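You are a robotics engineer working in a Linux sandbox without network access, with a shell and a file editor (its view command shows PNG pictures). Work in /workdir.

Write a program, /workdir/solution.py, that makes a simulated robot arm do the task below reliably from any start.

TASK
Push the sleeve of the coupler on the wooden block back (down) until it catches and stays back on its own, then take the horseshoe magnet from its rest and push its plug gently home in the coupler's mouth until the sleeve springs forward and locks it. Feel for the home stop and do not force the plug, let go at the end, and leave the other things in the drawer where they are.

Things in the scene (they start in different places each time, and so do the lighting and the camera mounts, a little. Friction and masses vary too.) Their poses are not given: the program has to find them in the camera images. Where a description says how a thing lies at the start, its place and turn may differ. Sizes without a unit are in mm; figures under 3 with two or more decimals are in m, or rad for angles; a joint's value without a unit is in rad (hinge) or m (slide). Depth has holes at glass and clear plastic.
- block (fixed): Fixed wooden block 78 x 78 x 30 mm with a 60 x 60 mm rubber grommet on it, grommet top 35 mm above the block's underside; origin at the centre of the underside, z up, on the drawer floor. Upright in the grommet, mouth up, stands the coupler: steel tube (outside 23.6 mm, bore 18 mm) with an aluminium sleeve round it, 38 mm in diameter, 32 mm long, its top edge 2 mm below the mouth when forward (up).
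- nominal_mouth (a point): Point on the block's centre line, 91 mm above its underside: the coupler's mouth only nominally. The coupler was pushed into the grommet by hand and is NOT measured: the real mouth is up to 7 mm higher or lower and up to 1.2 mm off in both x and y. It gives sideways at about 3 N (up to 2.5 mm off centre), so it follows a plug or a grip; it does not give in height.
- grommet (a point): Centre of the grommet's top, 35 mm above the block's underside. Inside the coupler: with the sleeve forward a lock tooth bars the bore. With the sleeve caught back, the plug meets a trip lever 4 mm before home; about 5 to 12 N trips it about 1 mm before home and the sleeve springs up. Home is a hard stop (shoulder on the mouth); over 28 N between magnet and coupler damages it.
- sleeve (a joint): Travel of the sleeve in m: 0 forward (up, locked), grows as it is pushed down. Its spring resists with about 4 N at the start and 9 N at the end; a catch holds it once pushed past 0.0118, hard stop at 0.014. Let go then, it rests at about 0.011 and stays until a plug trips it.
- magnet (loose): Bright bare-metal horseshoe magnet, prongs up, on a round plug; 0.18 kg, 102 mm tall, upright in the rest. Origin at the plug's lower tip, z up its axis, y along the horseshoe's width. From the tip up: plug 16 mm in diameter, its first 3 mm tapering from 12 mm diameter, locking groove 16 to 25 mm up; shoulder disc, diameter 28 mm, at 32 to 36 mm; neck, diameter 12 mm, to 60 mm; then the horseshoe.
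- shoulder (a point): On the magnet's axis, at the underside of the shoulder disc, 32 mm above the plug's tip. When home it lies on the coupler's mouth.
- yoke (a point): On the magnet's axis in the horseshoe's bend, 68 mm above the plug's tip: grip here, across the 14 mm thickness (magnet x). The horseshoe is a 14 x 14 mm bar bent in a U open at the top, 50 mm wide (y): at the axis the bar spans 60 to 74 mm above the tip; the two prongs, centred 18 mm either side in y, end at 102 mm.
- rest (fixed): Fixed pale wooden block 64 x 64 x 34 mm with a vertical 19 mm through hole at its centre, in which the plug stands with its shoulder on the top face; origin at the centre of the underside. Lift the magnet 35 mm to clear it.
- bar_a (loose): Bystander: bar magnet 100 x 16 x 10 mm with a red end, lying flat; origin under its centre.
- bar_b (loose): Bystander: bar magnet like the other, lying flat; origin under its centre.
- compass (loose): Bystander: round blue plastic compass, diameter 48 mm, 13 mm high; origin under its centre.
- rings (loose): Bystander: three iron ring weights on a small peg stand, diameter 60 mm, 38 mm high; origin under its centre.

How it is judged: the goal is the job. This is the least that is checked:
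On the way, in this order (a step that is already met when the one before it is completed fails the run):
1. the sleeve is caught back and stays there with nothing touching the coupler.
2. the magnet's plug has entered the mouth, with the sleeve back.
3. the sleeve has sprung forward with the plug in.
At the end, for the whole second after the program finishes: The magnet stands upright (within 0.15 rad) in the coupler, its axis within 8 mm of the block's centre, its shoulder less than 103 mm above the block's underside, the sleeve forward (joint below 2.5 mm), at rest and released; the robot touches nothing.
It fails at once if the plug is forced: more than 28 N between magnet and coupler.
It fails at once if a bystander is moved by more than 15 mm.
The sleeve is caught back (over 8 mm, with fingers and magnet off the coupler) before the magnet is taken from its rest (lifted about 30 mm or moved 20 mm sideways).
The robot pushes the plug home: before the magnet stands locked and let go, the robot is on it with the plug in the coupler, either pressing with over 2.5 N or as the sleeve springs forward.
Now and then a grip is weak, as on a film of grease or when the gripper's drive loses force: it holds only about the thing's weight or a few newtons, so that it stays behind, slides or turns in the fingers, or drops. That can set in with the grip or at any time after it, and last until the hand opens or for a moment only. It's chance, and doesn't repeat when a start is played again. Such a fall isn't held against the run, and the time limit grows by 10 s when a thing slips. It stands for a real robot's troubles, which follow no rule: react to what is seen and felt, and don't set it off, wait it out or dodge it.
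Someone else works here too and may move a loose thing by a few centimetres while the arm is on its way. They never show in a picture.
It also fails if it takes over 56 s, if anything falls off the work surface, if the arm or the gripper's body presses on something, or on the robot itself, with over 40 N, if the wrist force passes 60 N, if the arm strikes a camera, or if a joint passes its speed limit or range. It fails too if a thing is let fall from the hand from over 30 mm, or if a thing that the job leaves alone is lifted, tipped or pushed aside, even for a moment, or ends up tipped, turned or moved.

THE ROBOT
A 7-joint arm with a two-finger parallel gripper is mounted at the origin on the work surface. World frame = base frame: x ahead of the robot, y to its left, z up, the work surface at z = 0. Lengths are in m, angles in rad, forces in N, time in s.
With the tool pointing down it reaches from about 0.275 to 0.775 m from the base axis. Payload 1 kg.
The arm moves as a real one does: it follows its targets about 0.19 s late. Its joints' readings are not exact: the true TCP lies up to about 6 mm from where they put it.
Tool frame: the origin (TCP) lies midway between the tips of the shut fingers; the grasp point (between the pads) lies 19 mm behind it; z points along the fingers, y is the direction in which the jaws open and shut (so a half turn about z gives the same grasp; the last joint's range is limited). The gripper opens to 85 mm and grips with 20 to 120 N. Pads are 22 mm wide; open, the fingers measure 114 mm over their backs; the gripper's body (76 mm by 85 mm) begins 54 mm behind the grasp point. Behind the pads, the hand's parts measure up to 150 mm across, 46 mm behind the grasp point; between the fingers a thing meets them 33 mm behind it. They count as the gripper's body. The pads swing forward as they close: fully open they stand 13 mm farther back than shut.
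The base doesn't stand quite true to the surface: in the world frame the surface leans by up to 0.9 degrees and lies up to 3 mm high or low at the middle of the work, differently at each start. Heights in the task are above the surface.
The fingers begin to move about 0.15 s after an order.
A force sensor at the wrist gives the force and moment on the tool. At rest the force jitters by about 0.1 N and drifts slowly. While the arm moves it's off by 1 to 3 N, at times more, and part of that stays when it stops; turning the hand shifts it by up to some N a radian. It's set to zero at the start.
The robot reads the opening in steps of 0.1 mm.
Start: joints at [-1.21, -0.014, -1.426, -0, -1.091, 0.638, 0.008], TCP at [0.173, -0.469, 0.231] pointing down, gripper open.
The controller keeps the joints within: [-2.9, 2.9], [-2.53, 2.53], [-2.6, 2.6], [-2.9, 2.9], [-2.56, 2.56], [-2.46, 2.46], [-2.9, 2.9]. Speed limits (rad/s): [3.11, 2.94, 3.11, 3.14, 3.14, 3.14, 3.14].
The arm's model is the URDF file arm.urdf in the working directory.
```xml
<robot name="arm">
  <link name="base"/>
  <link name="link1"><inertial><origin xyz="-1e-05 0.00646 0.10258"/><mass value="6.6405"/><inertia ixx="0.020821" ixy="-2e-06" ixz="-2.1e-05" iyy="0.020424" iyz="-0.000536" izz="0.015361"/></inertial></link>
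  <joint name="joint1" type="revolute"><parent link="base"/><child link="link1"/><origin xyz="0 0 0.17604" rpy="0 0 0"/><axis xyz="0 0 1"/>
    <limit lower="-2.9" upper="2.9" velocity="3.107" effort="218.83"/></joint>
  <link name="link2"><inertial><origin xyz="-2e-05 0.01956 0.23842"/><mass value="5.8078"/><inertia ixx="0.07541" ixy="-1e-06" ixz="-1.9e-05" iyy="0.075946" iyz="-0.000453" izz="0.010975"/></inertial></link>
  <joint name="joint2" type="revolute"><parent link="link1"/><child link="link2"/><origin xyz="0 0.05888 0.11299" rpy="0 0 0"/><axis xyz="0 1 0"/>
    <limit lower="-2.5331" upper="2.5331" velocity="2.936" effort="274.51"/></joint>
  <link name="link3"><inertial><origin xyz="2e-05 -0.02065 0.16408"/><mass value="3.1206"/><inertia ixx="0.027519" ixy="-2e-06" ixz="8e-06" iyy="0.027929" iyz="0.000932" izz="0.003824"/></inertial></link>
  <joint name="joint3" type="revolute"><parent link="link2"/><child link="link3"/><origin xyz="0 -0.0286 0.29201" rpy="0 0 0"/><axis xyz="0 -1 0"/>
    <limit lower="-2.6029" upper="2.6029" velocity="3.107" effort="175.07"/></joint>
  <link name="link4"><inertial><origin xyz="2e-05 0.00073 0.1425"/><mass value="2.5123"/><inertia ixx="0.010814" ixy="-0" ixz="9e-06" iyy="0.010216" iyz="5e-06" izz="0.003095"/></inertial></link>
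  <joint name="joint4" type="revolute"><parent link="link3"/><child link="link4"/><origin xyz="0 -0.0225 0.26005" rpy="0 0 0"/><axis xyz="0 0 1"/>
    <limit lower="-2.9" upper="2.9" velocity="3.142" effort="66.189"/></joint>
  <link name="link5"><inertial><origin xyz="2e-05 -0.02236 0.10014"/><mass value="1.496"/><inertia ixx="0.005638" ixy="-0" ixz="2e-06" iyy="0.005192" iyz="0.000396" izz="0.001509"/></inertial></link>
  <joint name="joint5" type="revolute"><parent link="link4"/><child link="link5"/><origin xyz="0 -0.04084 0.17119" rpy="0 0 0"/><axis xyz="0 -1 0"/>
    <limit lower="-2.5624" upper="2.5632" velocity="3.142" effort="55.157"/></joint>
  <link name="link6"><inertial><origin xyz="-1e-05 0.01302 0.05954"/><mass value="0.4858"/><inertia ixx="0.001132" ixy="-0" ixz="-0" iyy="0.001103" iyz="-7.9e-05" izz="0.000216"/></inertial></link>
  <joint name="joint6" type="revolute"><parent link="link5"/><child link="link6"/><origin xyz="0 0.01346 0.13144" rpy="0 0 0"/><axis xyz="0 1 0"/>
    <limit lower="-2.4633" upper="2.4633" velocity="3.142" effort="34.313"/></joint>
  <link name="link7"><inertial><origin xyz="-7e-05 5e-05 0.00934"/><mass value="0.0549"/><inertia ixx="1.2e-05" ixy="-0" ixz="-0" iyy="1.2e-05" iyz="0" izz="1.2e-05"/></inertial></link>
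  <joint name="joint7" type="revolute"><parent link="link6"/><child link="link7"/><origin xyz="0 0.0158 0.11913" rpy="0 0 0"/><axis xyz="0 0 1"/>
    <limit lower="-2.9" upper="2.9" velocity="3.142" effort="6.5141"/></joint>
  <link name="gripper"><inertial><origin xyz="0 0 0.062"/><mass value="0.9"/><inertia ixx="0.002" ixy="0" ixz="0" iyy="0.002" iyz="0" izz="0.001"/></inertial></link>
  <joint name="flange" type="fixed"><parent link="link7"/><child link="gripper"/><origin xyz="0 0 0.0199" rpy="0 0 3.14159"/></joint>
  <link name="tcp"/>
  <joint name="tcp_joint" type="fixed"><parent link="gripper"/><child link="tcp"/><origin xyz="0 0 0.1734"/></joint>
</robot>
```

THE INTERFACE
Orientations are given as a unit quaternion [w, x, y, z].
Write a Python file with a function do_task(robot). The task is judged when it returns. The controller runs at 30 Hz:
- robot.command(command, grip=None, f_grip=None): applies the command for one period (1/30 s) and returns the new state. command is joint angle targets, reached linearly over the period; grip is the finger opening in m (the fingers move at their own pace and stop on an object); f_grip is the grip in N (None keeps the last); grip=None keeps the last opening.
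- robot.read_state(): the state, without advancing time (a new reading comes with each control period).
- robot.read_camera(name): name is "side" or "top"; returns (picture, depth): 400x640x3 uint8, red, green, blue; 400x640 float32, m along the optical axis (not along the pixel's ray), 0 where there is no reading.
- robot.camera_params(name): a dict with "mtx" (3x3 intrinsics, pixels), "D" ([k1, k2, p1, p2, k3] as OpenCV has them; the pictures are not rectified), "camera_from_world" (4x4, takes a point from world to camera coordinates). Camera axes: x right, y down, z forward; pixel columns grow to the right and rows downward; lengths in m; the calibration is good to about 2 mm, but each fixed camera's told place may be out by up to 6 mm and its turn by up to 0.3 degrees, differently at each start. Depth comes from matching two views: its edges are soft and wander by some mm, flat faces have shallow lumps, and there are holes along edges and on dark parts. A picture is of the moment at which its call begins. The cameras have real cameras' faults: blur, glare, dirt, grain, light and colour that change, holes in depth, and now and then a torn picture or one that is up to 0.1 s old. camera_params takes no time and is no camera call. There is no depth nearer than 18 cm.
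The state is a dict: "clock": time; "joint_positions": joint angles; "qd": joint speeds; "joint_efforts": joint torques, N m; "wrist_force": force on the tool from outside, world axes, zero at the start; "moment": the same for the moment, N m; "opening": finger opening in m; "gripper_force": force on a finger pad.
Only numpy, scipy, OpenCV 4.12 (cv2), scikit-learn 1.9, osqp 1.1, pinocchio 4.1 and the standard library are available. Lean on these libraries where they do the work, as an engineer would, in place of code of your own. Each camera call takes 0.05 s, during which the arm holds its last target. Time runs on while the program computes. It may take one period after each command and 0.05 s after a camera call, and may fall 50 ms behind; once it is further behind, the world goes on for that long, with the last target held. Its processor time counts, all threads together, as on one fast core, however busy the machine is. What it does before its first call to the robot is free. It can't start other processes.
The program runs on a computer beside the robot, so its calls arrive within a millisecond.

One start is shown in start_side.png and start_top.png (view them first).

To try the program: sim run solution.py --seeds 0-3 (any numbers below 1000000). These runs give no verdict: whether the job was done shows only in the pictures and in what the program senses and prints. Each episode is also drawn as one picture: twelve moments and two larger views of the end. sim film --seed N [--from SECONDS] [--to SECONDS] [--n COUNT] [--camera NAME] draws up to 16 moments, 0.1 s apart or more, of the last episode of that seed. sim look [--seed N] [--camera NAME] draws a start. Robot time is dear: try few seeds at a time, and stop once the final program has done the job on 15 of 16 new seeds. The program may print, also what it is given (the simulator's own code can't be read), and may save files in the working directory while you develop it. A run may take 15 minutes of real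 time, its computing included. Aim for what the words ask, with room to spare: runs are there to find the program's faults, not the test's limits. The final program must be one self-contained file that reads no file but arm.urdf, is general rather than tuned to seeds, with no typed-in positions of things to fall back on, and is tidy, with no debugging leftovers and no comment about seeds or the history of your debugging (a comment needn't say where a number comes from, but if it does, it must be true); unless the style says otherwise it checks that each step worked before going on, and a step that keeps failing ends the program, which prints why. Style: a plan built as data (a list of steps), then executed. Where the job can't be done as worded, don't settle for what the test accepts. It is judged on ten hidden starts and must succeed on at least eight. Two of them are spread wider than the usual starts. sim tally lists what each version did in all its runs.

```bash
cd /workdir; ls -la; sim --help; nproc; python3 -V
```

View /workdir/start_side.png

View /workdir/start_top.png

```text
total 632
drwxr-xr-x  3 agent agent   4096 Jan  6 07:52 .
drwxr-xr-x 23 root  root    4096 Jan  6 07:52 ..
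-rw-r--r--  1 agent agent   3490 Jan  1  1970 arm.urdf
drwxr-xr-x  2 agent agent   4096 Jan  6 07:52 pics
-rw-r--r--  1 agent agent 317667 Jan  1  1970 start_side.png
-rw-r--r--  1 agent agent 308708 Jan  1  1970 start_top.png
usage: sim [-h] {run,look,film,tally} ...

positional arguments:
  {run,look,film,tally}

options:
  -h, --help            show this help message and exit
4
Python 3.13.15
```

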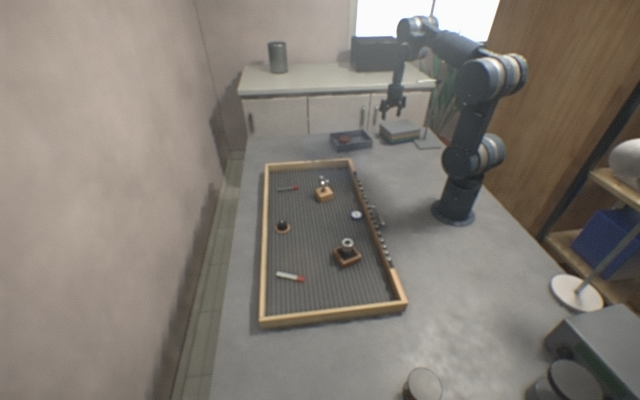

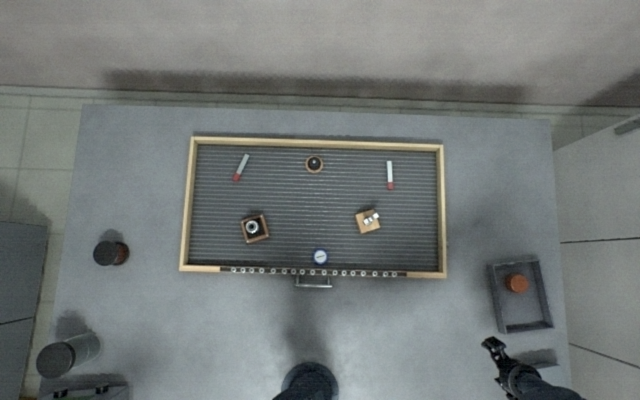

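```bash
cd /workdir; sim run --help; sim look --help; sim film --help; sim tally --help; ls pics; cat arm.urdf | head -5; python3 -c "import matplotlib; print(matplotlib.__version__)"; python3 -c "import mujoco"
```

```text
usage: sim run [-h] [--seeds SEEDS] [--film] program

positional arguments:
  program

options:
  -h, --help     show this help message and exit
  --seeds SEEDS
  --film
usage: sim look [-h] [--seed SEED] [--camera CAMERA]

options:
  -h, --help       show this help message and exit
  --seed SEED
  --camera CAMERA
usage: sim film [-h] [--seed SEED] [--from START] [--to STOP] [--n N]
                [--camera CAMERA]

options:
  -h, --help       show this help message and exit
  --seed SEED
  --from START
  --to STOP
  --n N
  --camera CAMERA
usage: sim tally [-h] [program]

positional arguments:
  program

options:
  -h, --help  show this help message and exit
<robot name="arm">
  <link name="base"/>
  <link name="link1"><inertial><origin xyz="-1e-05 0.00646 0.10258"/><mass value="6.6405"/><inertia ixx="0.020821" ixy="-2e-06" ixz="-2.1e-05" iyy="0.020424" iyz="-0.000536" izz="0.015361"/></inertial></link>
  <joint name="joint1" type="revolute"><parent link="base"/><child link="link1"/><origin xyz="0 0 0.17604" rpy="0 0 0"/><axis xyz="0 0 1"/>
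    <limit lower="-2.9" upper="2.9" velocity="3.107" effort="218.83"/></joint>
Traceback (most recent call last):
  File "<string>", line 1, in <module>
    import matplotlib; print(matplotlib.__version__)
    ^^^^^^^^^^^^^^^^^
ModuleNotFoundError: No module named 'matplotlib'
```

```bash
cd /workdir; mkdir -p data; cat > grab.py <<'E'
import numpy as np, pickle, time, os
def do_task(robot):
    s=robot.read_state()
    d={'state':s}
    for c in ('top','side'):
        d[c]=[robot.read_camera(c) for _ in range(8)]
        d[c+'_p']=robot.camera_params(c)
    n=len([f for f in os.listdir('data') if f.startswith('g')])
    tag='%d'%(abs(d['top_p']['camera_from_world'][0][3]*1e6))
    pickle.dump(d,open('data/g_%s.pkl'%tag,'wb'))
    print(tag,s,d['top_p'],d['side_p'])
E
time sim run grab.py --seeds 0-5; ls data pics
```

```text
seed 0: ran (2.1 s)
  peaks (forces smoothed over 0.04 s; joint_speed as a share of its limit): {'wrist_N': 0.03, 'joint_speed': 0.0}
  printed:
    7895 {'clock': 0.0, 'joint_positions': array([-1.21040380e+00, -1.37540613e-02, -1.42676331e+00,  5.81418805e-05,
           -1.09149331e+00,  6.38390042e-01,  7.61029422e-03]), 'qd': array([-1.98589739e-03, -8.36097923e-04, -1.38286572e-03, -1.19010849e-04,
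            9.02851466e-04,  3.12111105e-03,  4.19711030e-05]), 'joint_efforts': array([ -0.13718252, -28.09337846,  29.00181218,  -1.07793592,
             2.01936587,  -0.03253549,   0.03303025]), 'wrist_force': array([0., 0., 0.]), 'moment': array([-0.00157727, -0.00102024, -0.00237247]), 'gripper_force': 0.0, 'opening': 0.085351} {'mtx': array([[365.28888889,   0.        , 319.5       ],
           [  0.        , 365.28888889, 199.5       ],
           [  0.        ,   0.        ,   1.        ]]), 'D': array([-0.05,  0.06,  0.  ,  0.  ,  0.  ]), 'camera_from_world': array([[-0.00731184, -0.99995211, -0.00650543, -0.00789542],
           [-0.98685493,  0.00826608, -0.16139709,  0.60764369],
           [ 0.16144314,  0.00523981, -0.98686811,  1.13677732],
           [ 0.        ,  0.        ,  0.        ,  1.        ]])} {'mtx': array([[290.2       ,   0.        , 323.38888889],
           [  0.        , 290.2       , 203.01111111],
           [  0.        ,   0.        ,   1.        ]]), 'D': array([0., 0., 0., 0., 0.]), 'camera_from_world': array([[-0.99572557,  0.09062814,  0.01780787,  0.598483  ],
           [ 0.0448871 ,  0.64334404, -0.76426017,  0.04996376],
           [-0.08072007, -0.76019405, -0.64466214,  1.24115463],
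           [ 0.        ,  0.        ,  0.        ,  1.        ]])}
seed 1: ran (2.1 s)
  peaks (forces smoothed over 0.04 s; joint_speed as a share of its limit): {'wrist_N': 0.06, 'joint_speed': 0.0}
  printed:
    13320 {'clock': 0.0, 'joint_positions': array([-1.21040438e+00, -1.37451946e-02, -1.42676280e+00,  4.76896599e-05,
           -1.09149047e+00,  6.38406846e-01,  7.59701037e-03]), 'qd': array([-0.00157928, -0.00014482,  0.00196892,  0.00165955,  0.00084583,
            0.00106515,  0.00113798]), 'joint_efforts': array([ 3.02912082e-01, -2.82215764e+01,  3.65968968e+01, -9.63575724e-01,
            2.03041691e+00, -1.13181759e-02,  3.24375890e-02]), 'wrist_force': array([0., 0., 0.]), 'moment': array([ 0.00234117, -0.0053565 ,  0.00158477]), 'gripper_force': 0.0, 'opening': 0.085351} {'mtx': array([[365.28888889,   0.        , 319.5       ],
           [  0.        , 365.28888889, 199.5       ],
           [  0.        ,   0.        ,   1.        ]]), 'D': array([-0.05,  0.06,  0.  ,  0.  ,  0.  ]), 'camera_from_world': array([[-0.02027173, -0.99979269, -0.00190854,  0.01332012],
           [-0.98739282,  0.02031997, -0.15697937,  0.60235386],
           [ 0.15698561, -0.00129777, -0.98760004,  1.16098716],
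           [ 0.        ,  0.        ,  0.        ,  1.        ]])} {'mtx': array([[290.2       ,   0.        , 323.38888889],
           [  0.        , 290.2       , 203.01111111],
           [  0.        ,   0.        ,   1.        ]]), 'D': array([0., 0., 0., 0., 0.]), 'camera_from_world': array([[-0.99250743,  0.12209547, -0.00465787,  0.59443867],
           [ 0.0819092 ,  0.63658062, -0.76684809,  0.01997493],
           [-0.09066357, -0.76148395, -0.64181174,  1.26681798],
           [ 0.        ,  0.        ,  0.        ,  1.        ]])}
seed 2: ran (2.1 s)
  peaks (forces smoothed over 0.04 s; joint_speed as a share of its limit): {'wrist_N': 0.02, 'joint_speed': 0.0}
  printed:
    21039 {'clock': 0.0, 'joint_positions': array([-1.21038604e+00, -1.37482212e-02, -1.42676879e+00,  5.84208797e-05,
           -1.09149864e+00,  6.38413584e-01,  7.60173788e-03]), 'qd': array([ 0.00112101,  0.00063623,  0.00150785, -0.00138256,  0.0007131 ,
            0.00094863,  0.00040865]), 'joint_efforts': array([-2.40369175e-01, -2.80551292e+01,  2.89662504e+01, -1.09528178e+00,
            2.03271248e+00, -3.19977158e-02, -5.74122832e-03]), 'wrist_force': array([0., 0., 0.]), 'moment': array([ 0.00058962,  0.00307607, -0.00167534]), 'gripper_force': 0.0, 'opening': 0.085351} {'mtx': array([[365.28888889,   0.        , 319.5       ],
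           [  0.        , 365.28888889, 199.5       ],
           [  0.        ,   0.        ,   1.        ]]), 'D': array([-0.05,  0.06,  0.  ,  0.  ,  0.  ]), 'camera_from_world': array([[ 0.01194987, -0.99978258,  0.01708803, -0.021039  ],
           [-0.9857992 , -0.014642  , -0.16728882,  0.60791789],
           [ 0.16750265, -0.01484629, -0.98575983,  1.15933987],
           [ 0.        ,  0.        ,  0.        ,  1.        ]])} {'mtx': array([[290.2       ,   0.        , 323.38888889],
           [  0.        , 290.2       , 203.01111111],
           [  0.        ,   0.        ,   1.        ]]), 'D': array([0., 0., 0., 0., 0.]), 'camera_from_world': array([[-0.99668259,  0.08135805,  0.00216397,  0.61249245],
           [ 0.05178024,  0.65440237, -0.75437149,  0.04523041],
           [-0.0627903 , -0.75175688, -0.65644419,  1.26668693],
           [ 0.        ,  0.        ,  0.        ,  1.        ]])}
seed 3: ran (2.1 s)
  peaks (forces smoothed over 0.04 s; joint_speed as a share of its limit): {'wrist_N': 0.02, 'joint_speed': 0.0}
  printed:
    852 {'clock': 0.0, 'joint_positions': array([-1.21038918e+00, -1.37436131e-02, -1.42677679e+00,  6.00845256e-05,
           -1.09148151e+00,  6.38402102e-01,  7.60358930e-03]), 'qd': array([ 2.55169997e-04,  1.15083348e-03, -2.63592030e-04, -1.36052068e-03,
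            7.81910213e-04, -2.03528853e-04,  5.55112597e-06]), 'joint_efforts': array([-4.25230422e-01, -2.84135093e+01,  2.89832643e+01, -1.17622857e+00,
            1.98656062e+00,  9.16278506e-03,  3.99460420e-02]), 'wrist_force': array([0., 0., 0.]), 'moment': array([-0.00155815, -0.00216611, -0.00331236]), 'gripper_force': 0.0, 'opening': 0.085351} {'mtx': array([[365.28888889,   0.        , 319.5       ],
           [  0.        , 365.28888889, 199.5       ],
           [  0.        ,   0.        ,   1.        ]]), 'D': array([-0.05,  0.06,  0.  ,  0.  ,  0.  ]), 'camera_from_world': array([[ 2.33517405e-02, -9.99666984e-01, -1.09825781e-02,
             8.52169725e-04],
           [-9.88352476e-01, -2.14321940e-02, -1.50665338e-01,
             5.86191170e-01],
           [ 1.50379783e-01,  1.43729561e-02, -9.88523818e-01,
             1.16454237e+00],
           [ 0.00000000e+00,  0.00000000e+00,  0.00000000e+00,
             1.00000000e+00]])} {'mtx': array([[290.2       ,   0.        , 323.38888889],
           [  0.        , 290.2       , 203.01111111],
           [  0.        ,   0.        ,   1.        ]]), 'D': array([0., 0., 0., 0., 0.]), 'camera_from_world': array([[-0.99583494,  0.09083447, -0.00786627,  0.58437363],
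           [ 0.06256335,  0.61802818, -0.78366255,  0.05556934],
           [-0.06632199, -0.78089069, -0.62113696,  1.24441941],
           [ 0.        ,  0.        ,  0.        ,  1.        ]])}
seed 4: ran (2.1 s)
  peaks (forces smoothed over 0.04 s; joint_speed as a share of its limit): {'wrist_N': 0.03, 'joint_speed': 0.0}
  printed:
    3732 {'clock': 0.0, 'joint_positions': array([-1.21040175e+00, -1.37435052e-02, -1.42677147e+00,  5.93975629e-05,
           -1.09148896e+00,  6.38401868e-01,  7.58882349e-03]), 'qd': array([-0.0006133 , -0.00079468, -0.00129436,  0.00023529,  0.00101174,
           -0.00026409, -0.00033806]), 'joint_efforts': array([ 2.45210655e-01, -2.83951647e+01,  2.89715211e+01, -1.01428412e+00,
            1.97845443e+00,  3.20760553e-02, -1.43405140e-02]), 'wrist_force': array([0., 0., 0.]), 'moment': array([ 0.00615244, -0.00441894,  0.00660702]), 'gripper_force': 0.0, 'opening': 0.085351} {'mtx': array([[365.28888889,   0.        , 319.5       ],
           [  0.        , 365.28888889, 199.5       ],
           [  0.        ,   0.        ,   1.        ]]), 'D': array([-0.05,  0.06,  0.  ,  0.  ,  0.  ]), 'camera_from_world': array([[ 0.0129878 , -0.99982733, -0.01329003,  0.00373293],
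           [-0.98630341, -0.01062423, -0.16459864,  0.61003425],
           [ 0.16442902,  0.01524577, -0.98627109,  1.16017105],
           [ 0.        ,  0.        ,  0.        ,  1.        ]])} {'mtx': array([[290.2       ,   0.        , 323.38888889],
           [  0.        , 290.2       , 203.01111111],
           [  0.        ,   0.        ,   1.        ]]), 'D': array([0., 0., 0., 0., 0.]), 'camera_from_world': array([[-0.98936235,  0.14465231,  0.01542238,  0.57161799],
           [ 0.08162869,  0.63978412, -0.76420745,  0.04359024],
           [-0.12041137, -0.75481917, -0.6447861 ,  1.27611198],
           [ 0.        ,  0.        ,  0.        ,  1.        ]])}
seed 5: ran (2.1 s)
  peaks (forces smoothed over 0.04 s; joint_speed as a share of its limit): {'wrist_N': 0.03, 'joint_speed': 0.0}
  printed:
    918 {'clock': 0.0, 'joint_positions': array([-1.21039313e+00, -1.37573850e-02, -1.42677189e+00,  4.68186955e-05,
           -1.09148899e+00,  6.38396440e-01,  7.58699454e-03]), 'qd': array([-0.00076741, -0.00173831,  0.00091284, -0.00033181,  0.0001015 ,
           -0.00247123, -0.00105782]), 'joint_efforts': array([ -0.17336226, -27.96562402,  29.00324182,  -1.13453345,
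             2.024295  ,  -0.04777265,   0.04759493]), 'wrist_force': array([0., 0., 0.]), 'moment': array([-0.00051995,  0.00139175,  0.00223098]), 'gripper_force': 0.0, 'opening': 0.085351} {'mtx': array([[365.28888889,   0.        , 319.5       ],
           [  0.        , 365.28888889, 199.5       ],
           [  0.        ,   0.        ,   1.        ]]), 'D': array([-0.05,  0.06,  0.  ,  0.  ,  0.  ]), 'camera_from_world': array([[-1.60109400e-02, -9.99865245e-01,  3.62511180e-03,
            -9.18512702e-04],
           [-9.87564846e-01,  1.52466707e-02, -1.56471128e-01,
             5.96570165e-01],
           [ 1.56394772e-01, -6.08528283e-03, -9.87675880e-01,
             1.14878702e+00],
           [ 0.00000000e+00,  0.00000000e+00,  0.00000000e+00,
             1.00000000e+00]])} {'mtx': array([[290.2       ,   0.        , 323.38888889],
           [  0.        , 290.2       , 203.01111111],
           [  0.        ,   0.        ,   1.        ]]), 'D': array([0., 0., 0., 0., 0.]), 'camera_from_world': array([[-0.99365581,  0.1108671 , -0.01888445,  0.59121932],
           [ 0.08574242,  0.6381467 , -0.7651255 ,  0.03846585],
           [-0.0727762 , -0.76189059, -0.64360419,  1.25394286],
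           [ 0.        ,  0.        ,  0.        ,  1.        ]])}
6 run
data:
g_13320.pkl
g_21039.pkl
g_3732.pkl
g_7895.pkl
g_852.pkl
g_918.pkl

pics:

real	0m20.687s
user	0m0.025s
sys	0m0.007s
```

```bash
cd /workdir; cat > v1.py <<'E'
import numpy as np,pickle,cv2,glob
tags=['7895','13320','21039','852','3732','918']
def cloud(dep,p):
    h,w=dep.shape
    uv=np.stack(np.meshgrid(np.arange(w),np.arange(h)),-1).reshape(-1,1,2).astype(np.float32)
    n=cv2.undistortPoints(uv,p['mtx'],p['D']).reshape(h,w,2)
    P=np.concatenate([n,np.ones((h,w,1))],-1)*dep[...,None]
    T=np.linalg.inv(p['camera_from_world'])
    return P@T[:3,:3].T+T[:3,3]
if __name__=='__main__':
  for cam,box in (('top',(170,120,460,290)),('side',(240,150,420,330))):
    rows=[]
    for t in tags[:3]:
        d=pickle.load(open(f'data/g_{t}.pkl','rb'))
        im=np.mean([x[0] for x in d[cam]],0).astype(np.uint8)
        D=np.array([x[1] for x in d[cam]]); D[D==0]=np.nan
        dep=np.nan_to_num(np.nanmedian(D,0))
        z=cloud(dep,d[cam+'_p'])[...,2]
        zc=cv2.applyColorMap(np.clip((z+0.01)/0.13*255,0,255).astype(np.uint8),cv2.COLORMAP_TURBO); zc[dep==0]=0
        x0,y0,x1,y1=box
        r=np.hstack([im[y0:y1,x0:x1,::-1],zc[y0:y1,x0:x1]])
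        rows.append(cv2.resize(r,None,fx=3,fy=3,interpolation=cv2.INTER_NEAREST))
    cv2.imwrite(f'pics/v_{cam}.png',np.vstack(rows))
E
python3 v1.py 2>/dev/null; ls run
```

View /workdir/pics/v_top.png

View /workdir/pics/v_side.png

```text
ls: cannot access 'run': No such file or directory
```

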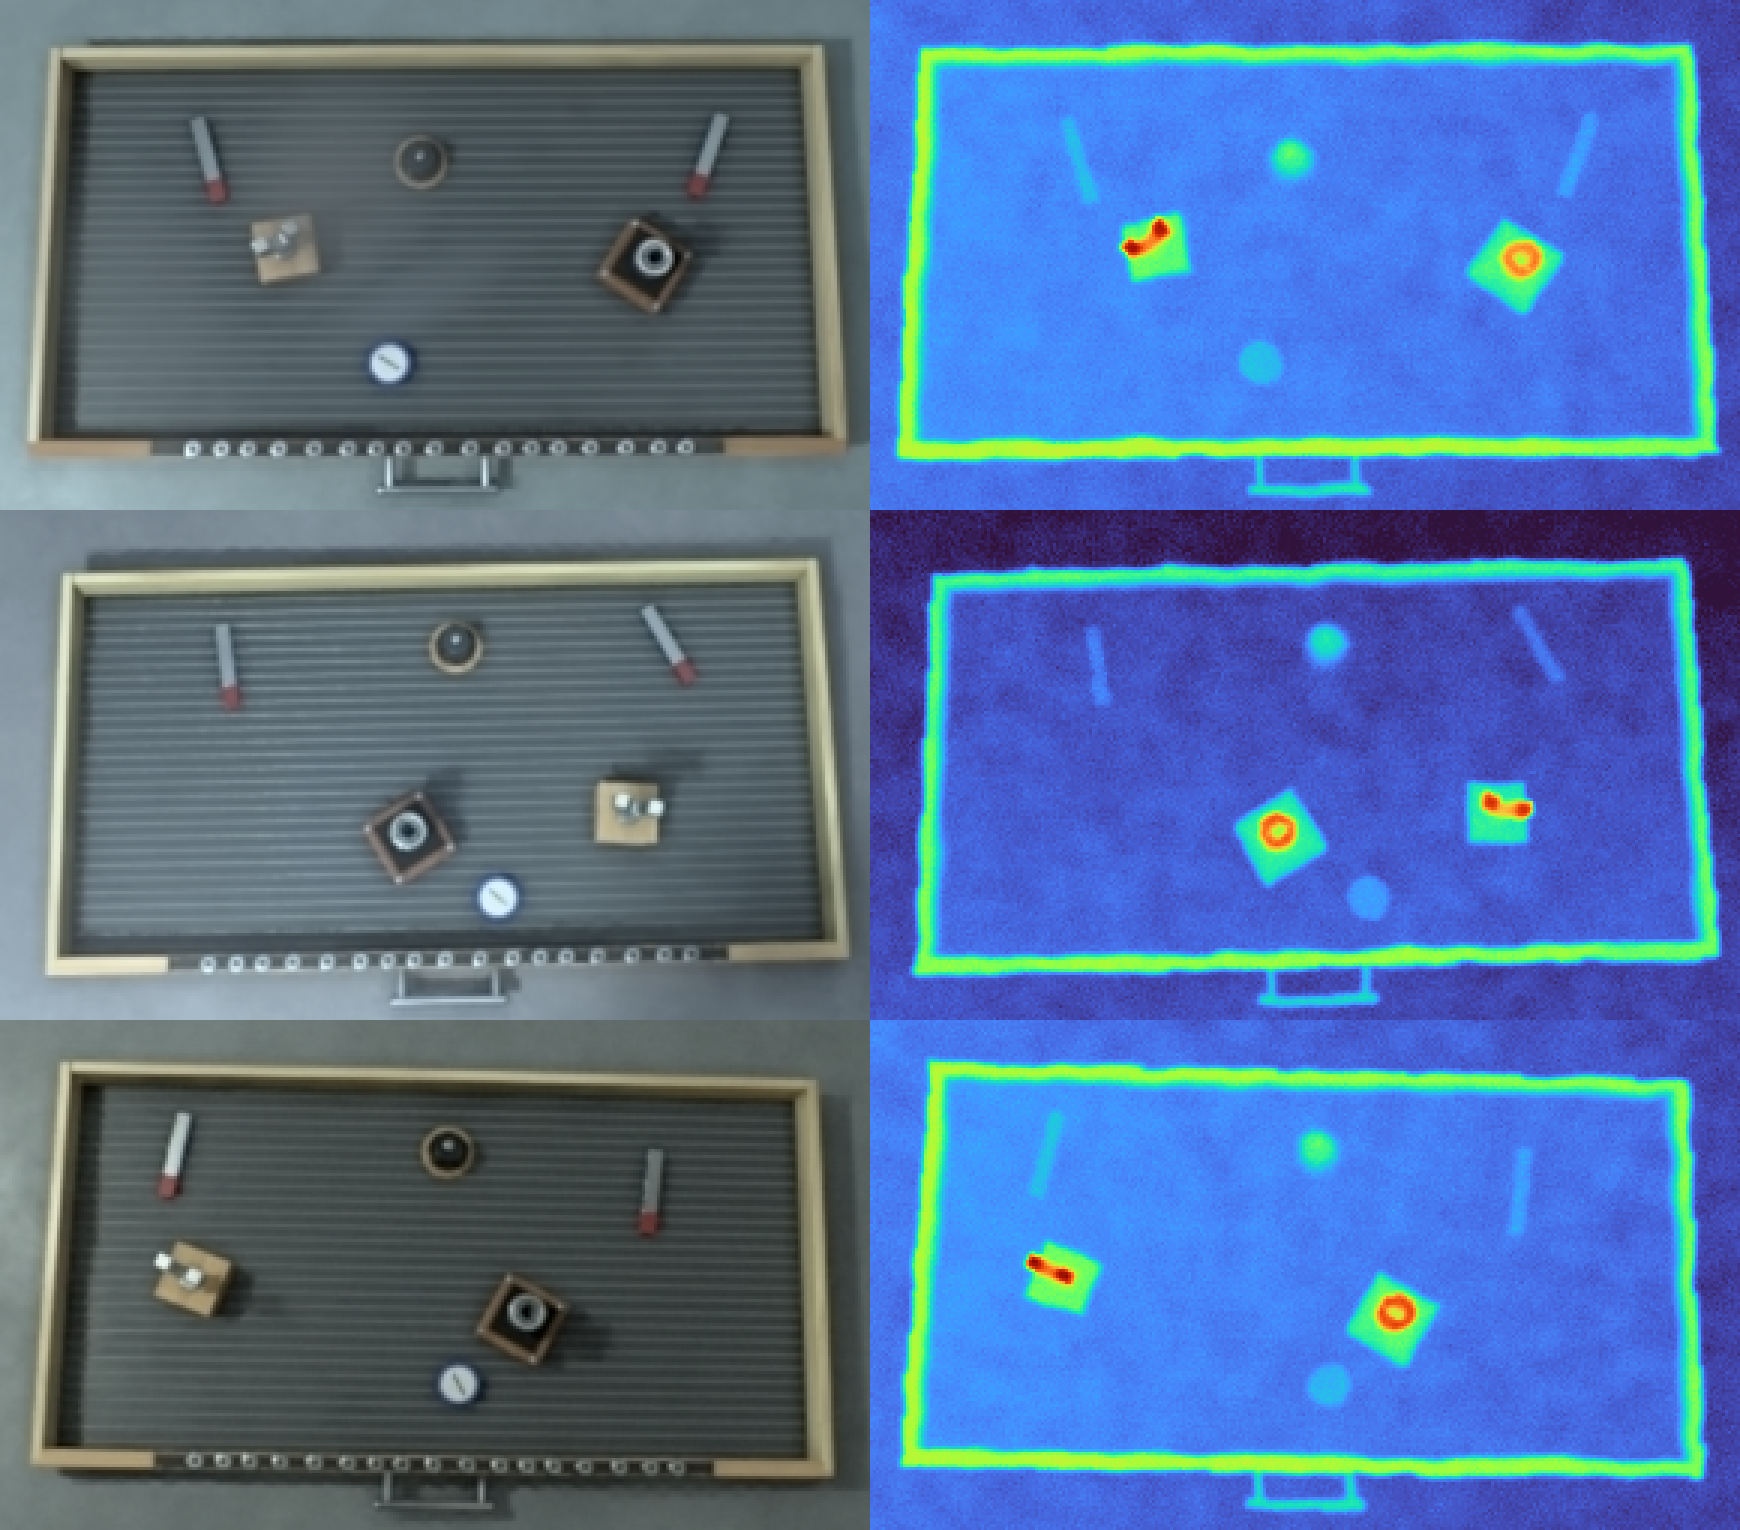

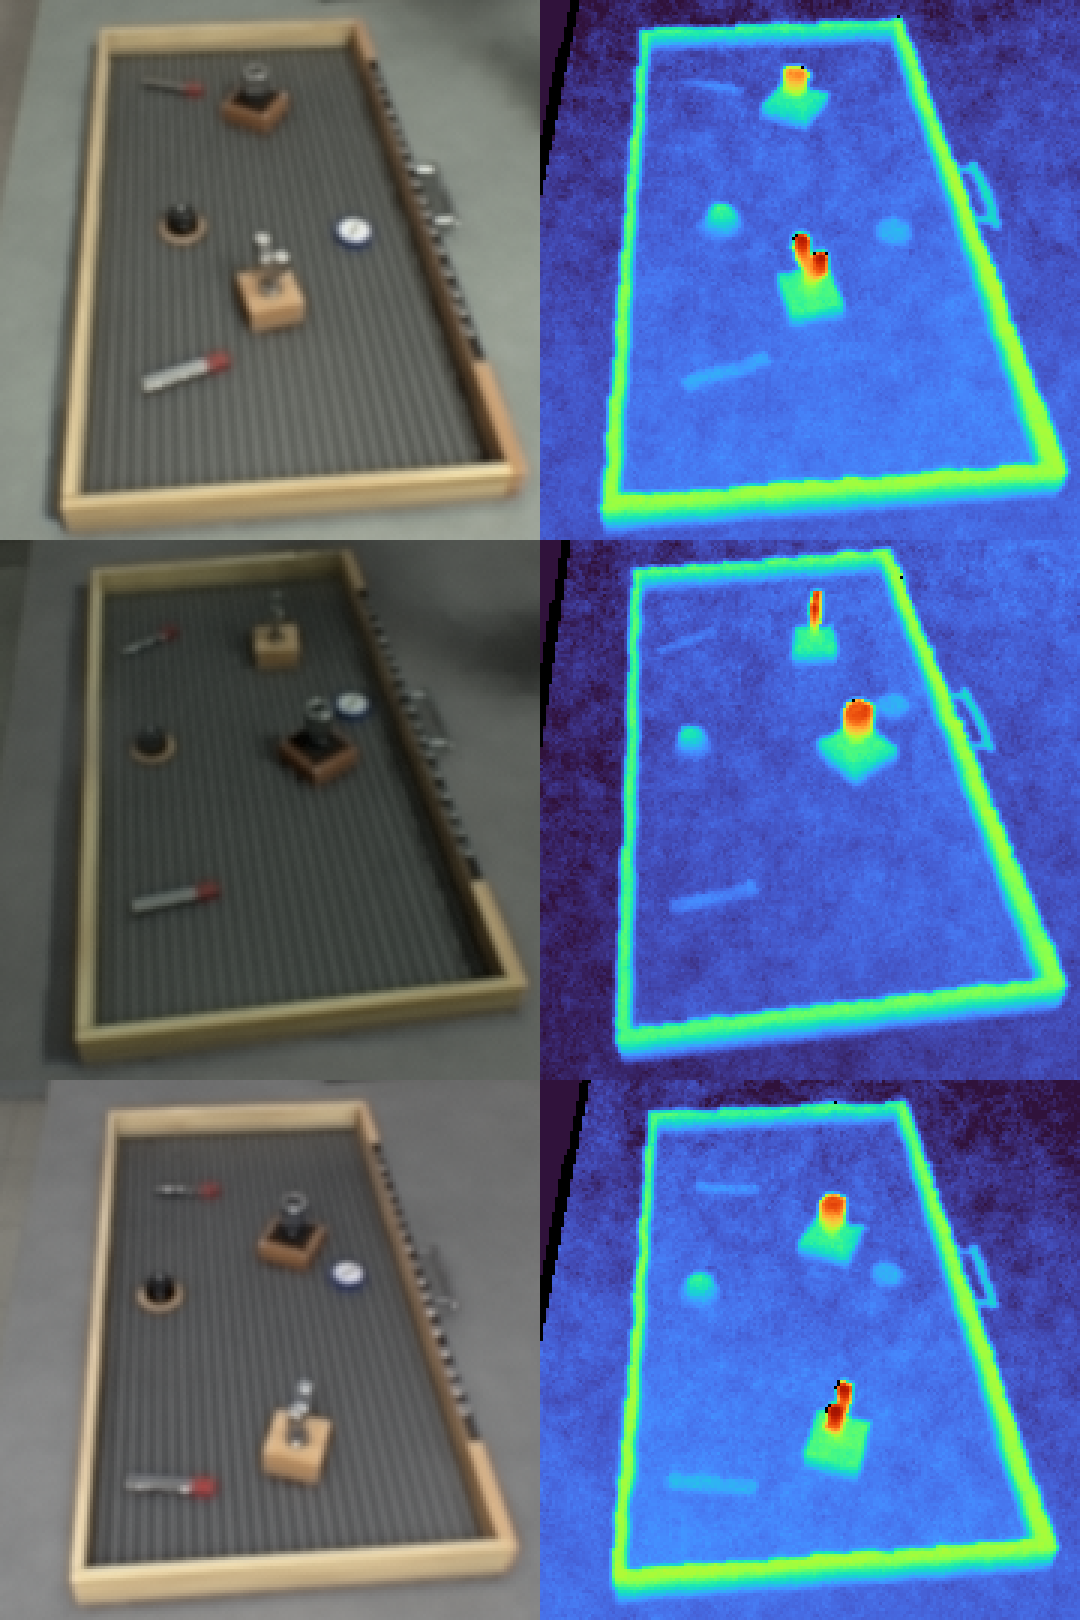

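```bash
cd /workdir; cat > percep.py <<'E'
import numpy as np, cv2
def rays_of(p,shape=(400,640)):
    h,w=shape
    uv=np.stack(np.meshgrid(np.arange(w),np.arange(h)),-1).reshape(-1,1,2).astype(np.float32)
    n=cv2.undistortPoints(uv,p['mtx'],p['D']).reshape(h,w,2)
    T=np.linalg.inv(p['camera_from_world'])
    return (np.dstack([n,np.ones((h,w))])@T[:3,:3].T).astype(np.float32),T[:3,3].astype(np.float32)
def med(frames):
    s=np.sort(np.array(frames),0); n=(s>0).sum(0)
    i=np.clip(len(s)-n+n//2,0,len(s)-1)
    return np.take_along_axis(s,i[None],0)[0]
def plane(P):
    A=np.c_[P[:,:2],np.ones(len(P))]; c=np.array([0,0,np.median(P[:,2])])
    for tol in (.012,.006,.004,.004):
        k=abs(P[:,2]-A@c)<tol
        c=np.linalg.lstsq(A[k],P[k,2],rcond=None)[0]
    return c
if __name__=='__main__':
    import pickle,glob
    np.set_printoptions(precision=4,suppress=True,linewidth=150)
    for t in ['7895','13320','21039','852','3732','918']:
        d=pickle.load(open(f'data/g_{t}.pkl','rb'))
        for cam in ('top','side'):
            r,o=rays_of(d[cam+'_p']); dep=med([x[1] for x in d[cam][:5]]); P=o+r*dep[...,None]
            m=(dep>0)&(P[...,0]>.33)&(P[...,0]<.66)&(abs(P[...,1])<.33)&(abs(P[...,2])<.025)
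            c=plane(P[m]); H=P[...,2]-(P[...,0]*c[0]+P[...,1]*c[1]+c[2])
            m=(dep>0)&(P[...,0]>.0)&(P[...,0]<.26)&(abs(P[...,1])<.5)&(abs(P[...,2])<.025)
            print(t,cam,'plane',c,'z@mid',c@[.48,0,1],'table',np.median(H[m]))
            m=(dep>0)&(H>.068)&(H<.13)&(np.hypot(P[...,0],P[...,1])>.25)&(np.hypot(P[...,0],P[...,1])<.8)&(P[...,0]>.2)
            n,l=cv2.connectedComponents(m.astype(np.uint8))
            for i in range(1,n):
                k=l==i
                if k.sum()<15: continue
                Q=P[k]; top=np.percentile(H[k],90); kk=H[k]>top-.012
                e,v=np.linalg.eigh(np.cov(Q[kk,:2].T))
                print('    ',k.sum(),Q[kk].mean(0),'top %.4f'%top,np.sqrt(e),'%.0f'%(np.degrees(np.arctan2(v[1,1],v[0,1]))%180))
E
python3 percep.py
python3 - <<'E'
import pickle,numpy as np
from percep import *
np.set_printoptions(linewidth=220)
d=pickle.load(open('data/g_7895.pkl','rb'))
r,o=rays_of(d['top_p']); dep=med([x[1] for x in d['top'][:5]]); P=o+r*dep[...,None]
print((P[190:210,250:274,2]*1000).astype(int)); print((P[195:217,377:399,2]*1000).astype(int))
print(np.std([x[1] for x in d['top']],0)[150:250,200:400].mean())
E
```

```text
7895 top plane [0.009  0.0087 0.0054] z@mid 0.009741508651050248 table -0.001742396483023344
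     74 [0.6018 0.1637 0.1087] top 0.0994 [0.0036 0.0173] 126
     82 [ 0.5804 -0.2255  0.0836] top 0.0790 [0.0097 0.0109] 109
     41 [0.4428 0.6441 0.0839] top 0.0700 [0.0061 0.0086] 115
7895 side plane [-0.0051  0.01    0.0092] z@mid 0.0067265069510996835 table -0.005784170134785381
     31 [ 0.5764 -0.22    0.0805] top 0.0811 [0.0083 0.0106] 82
     90 [0.5964 0.1659 0.104 ] top 0.0999 [0.0041 0.0198] 115
13320 top plane [-0.0105  0.0031  0.0086] z@mid 0.003546023767419031 table -0.004074070029298034
     76 [ 0.5306 -0.1929  0.0986] top 0.0999 [0.0037 0.0176] 75
     97 [0.5112 0.048  0.0889] top 0.0893 [0.0094 0.0099] 42
     34 [0.4246 0.6649 0.0752] top 0.0699 [0.0049 0.0098] 110
13320 side plane [-0.0145 -0.0012  0.0126] z@mid 0.00566303703891781 table -0.005914321439329016
     34 [ 0.5366 -0.2116  0.0964] top 0.0966 [0.0027 0.024 ] 79
     82 [0.5165 0.0427 0.0937] top 0.0923 [0.0085 0.0111] 76
21039 top plane [0.015  0.0113 0.0019] z@mid 0.00913275796679425 table -0.0017629164985866193
     64 [0.5839 0.27   0.1105] top 0.1010 [0.0028 0.017 ] 68
     102 [ 0.5455 -0.0941  0.0931] top 0.0880 [0.0098 0.0106] 113
     49 [0.4293 0.6431 0.0844] top 0.0693 [0.0053 0.0118] 79
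21039 side plane [0.0101 0.0117 0.001 ] z@mid 0.0058298448208452475 table -0.004424087255275008
     59 [ 0.5487 -0.0794  0.0944] top 0.0925 [0.0074 0.01  ] 77
     76 [0.5859 0.281  0.1067] top 0.1010 [0.0038 0.0174] 68
852 top plane [ 0.0178 -0.0001 -0.0017] z@mid 0.006796073687747284 table -0.004593705057488218
     97 [0.5557 0.0743 0.0904] top 0.0862 [0.0098 0.0108] 92
     78 [ 0.5506 -0.2589  0.1038] top 0.1003 [0.0035 0.0172] 71
     18 [0.4163 0.6683 0.0744] top 0.0697 [0.0038 0.0077] 33
852 side plane [ 0.0178 -0.0018 -0.0051] z@mid 0.003495105882948675 table -0.0049390768089247646
     33 [ 0.5489 -0.2614  0.0958] top 0.0950 [0.0033 0.0193] 81
     84 [0.5555 0.0816 0.0894] top 0.0880 [0.0092 0.011 ] 64
     19 [0.4513 0.6497 0.0705] top 0.0692 [0.0028 0.0043] 105
3732 top plane [-0.002  -0.0009  0.0015] z@mid 0.0005507793298750621 table -0.0028608417159855116
     109 [ 0.5865 -0.2171  0.0869] top 0.0901 [0.0092 0.0107] 121
     73 [0.5499 0.0737 0.0984] top 0.1021 [0.003  0.0177] 69
     71 [0.4176 0.6446 0.069 ] top 0.0698 [0.0079 0.0143] 169
3732 side plane [-0.0119 -0.0014  0.015 ] z@mid 0.009313093333567857 table -0.0059747913564268205
     52 [ 0.5884 -0.2168  0.0944] top 0.0899 [0.0074 0.0127] 85
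     53 [0.549  0.0682 0.1033] top 0.0992 [0.0026 0.0212] 75
918 top plane [0.0062 0.0131 0.0003] z@mid 0.003300848866938914 table -0.0025105235233813025
     78 [ 0.5647 -0.0442  0.1011] top 0.1008 [0.0037 0.0171] 60
     110 [0.4847 0.2085 0.0956] top 0.0936 [0.0093 0.0098] 92
     33 [0.4011 0.6425 0.0801] top 0.0700 [0.0057 0.0087] 117
918 side plane [-0.0002  0.0167  0.0064] z@mid 0.006268135873725456 table -0.006191973809963363
     52 [ 0.5676 -0.0418  0.0978] top 0.0970 [0.004  0.0187] 71
     112 [0.4862 0.2172 0.101 ] top 0.0949 [0.0082 0.012 ] 75
[[ 13  11  13  10  13  12  14  12  12  12  13  11  10  12  11  11  14  14  15  17  18  23  24  19]
 [ 11  14  11  10  13  13  12  11  12  13  12  11  13  15  19  29  27  28  24  24  32  36  33  26]
 [ 11  12  13  11  11  10  13  11  13  13  15  17  16  23  24  55  62  52  43  39  41  43  43  34]
 [ 12  11  11  11  13  16  16  13  14  20  25  31  35  40  56  71  96  79  62  51  47  46  43  40]
 [ 12  11  11  15  17  23  25  24  26  28  36  38  41  53  71 103 109 103  78  62  49  45  46  37]
 [ 13  12  11  17  23  36  37  40  38  39  41  43  47  60  92 107 112 109  97  74  55  48  45  41]
 [ 14  11  12  19  34  39  43  44  45  42  44  45  49  63  97 111 111 112 106  86  65  51  45  44]
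 [ 14   9  13  19  39  47  45  46  42  44  45  44  55  77  97 107 111 109 106  92  67  51  46  42]
 [ 11  13  13  22  36  46  44  48  44  45  47  58  70  83  92 100 104 100  91  77  64  47  44  44]
 [ 12  15  13  21  34  51  75  66  51  53  62  69  78  87  88  91  93  82  73  63  48  46  45  45]
 [ 12  13  15  23  50  70  97  95  81  78  79  85  87  86  88  88  83  68  57  50  44  45  46  45]
 [ 13  13  17  42  80  99 111 111 107  97  93  91  87  84  82  75  66  56  50  47  44  46  43  43]
 [ 12  11  22  50  88 111 113 114 112 107  98  88  86  84  75  63  54  49  48  44  42  46  45  47]
 [ 10  15  16  36  64  94 111 114 110 104  94  87  78  70  61  56  50  46  46  43  48  45  44  45]
 [  8  11  13  19  30  64  97 102  98  88  77  70  63  57  54  49  48  45  45  42  44  47  44  47]
 [ 11  12  13  13  22  39  76  81  77  61  57  54  51  48  49  49  47  46  43  44  44  44  44  43]
 [ 12  11  11  13  13  27  49  53  52  49  48  50  45  49  47  47  44  44  45  45  43  45  45  45]
 [ 10  11  11  12  14  24  39  47  48  46  47  47  48  45  46  43  44  44  45  44  46  45  45  44]
 [ 12  13  12  14  12  21  37  44  46  49  46  48  45  46  45  46  46  44  44  45  44  44  46  45]
 [ 11  13  13  12  12  20  36  43  47  44  46  45  47  45  45  45  43  44  43  44  42  45  43  40]]
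[[10 12 22 34 35 38 37 29 24 18 12 11  6  7  5  6  6  8  7 11 10  8]
 [12 22 32 37 39 41 39 39 33 25 17 19  9  9  6  8  7  7  8  6  8  6]
 [19 25 36 39 39 38 40 38 36 33 28 27 22 19 12  8  8  9  7  9  8  6]
 [25 32 36 37 41 43 41 39 39 37 37 33 30 28 17 16  6  7  7  5  9 10]
 [32 33 39 39 43 40 41 43 44 46 46 46 43 41 38 25 16 12  6  9  6  7]
 [34 35 40 39 40 42 50 52 56 60 62 66 71 65 41 41 31 28 15 11 11  4]
 [37 39 39 39 44 55 65 72 78 77 81 82 84 83 75 50 44 35 27 23 15 10]
 [36 41 41 46 57 69 80 81 84 83 85 87 86 83 78 74 55 40 38 34 25 15]
 [40 41 42 50 66 80 84 83 83 82 80 83 84 85 85 81 64 49 41 36 32 29]
 [41 42 44 57 75 84 85 81 76 68 73 74 82 83 88 84 79 52 42 39 39 35]
 [43 42 51 64 80 85 84 73 62 59 66 70 72 82 87 87 78 52 40 41 42 39]
 [41 44 52 65 78 86 83 74 64 55 55 62 72 81 87 86 79 58 42 42 40 36]
 [40 40 46 58 76 86 86 84 71 58 56 61 72 84 87 85 74 53 46 41 37 36]
 [42 41 45 53 68 79 87 84 81 70 70 73 80 87 87 80 65 47 42 39 37 35]
 [40 39 41 49 60 72 79 87 88 82 84 80 75 84 84 69 53 45 40 35 34 28]
 [42 42 41 45 54 68 76 81 87 86 88 83 85 81 69 51 45 40 38 37 30 23]
 [41 41 41 43 44 57 66 76 80 83 85 82 77 66 53 45 42 36 36 31 23 16]
 [41 41 39 38 40 47 53 63 68 71 71 66 58 52 45 44 41 38 34 27 18  9]
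 [37 38 39 41 40 44 44 49 53 56 50 48 47 45 45 41 38 37 31 19 11 10]
 [36 38 37 39 40 42 42 43 45 46 45 44 44 42 42 38 35 30 24 15 11  9]
 [35 37 36 38 41 40 41 42 43 41 44 45 45 44 40 40 31 24 16 10  9  8]
 [33 36 36 36 34 39 39 41 43 43 41 41 44 42 38 36 29 17 12  8  8  7]]
0.017985892
```

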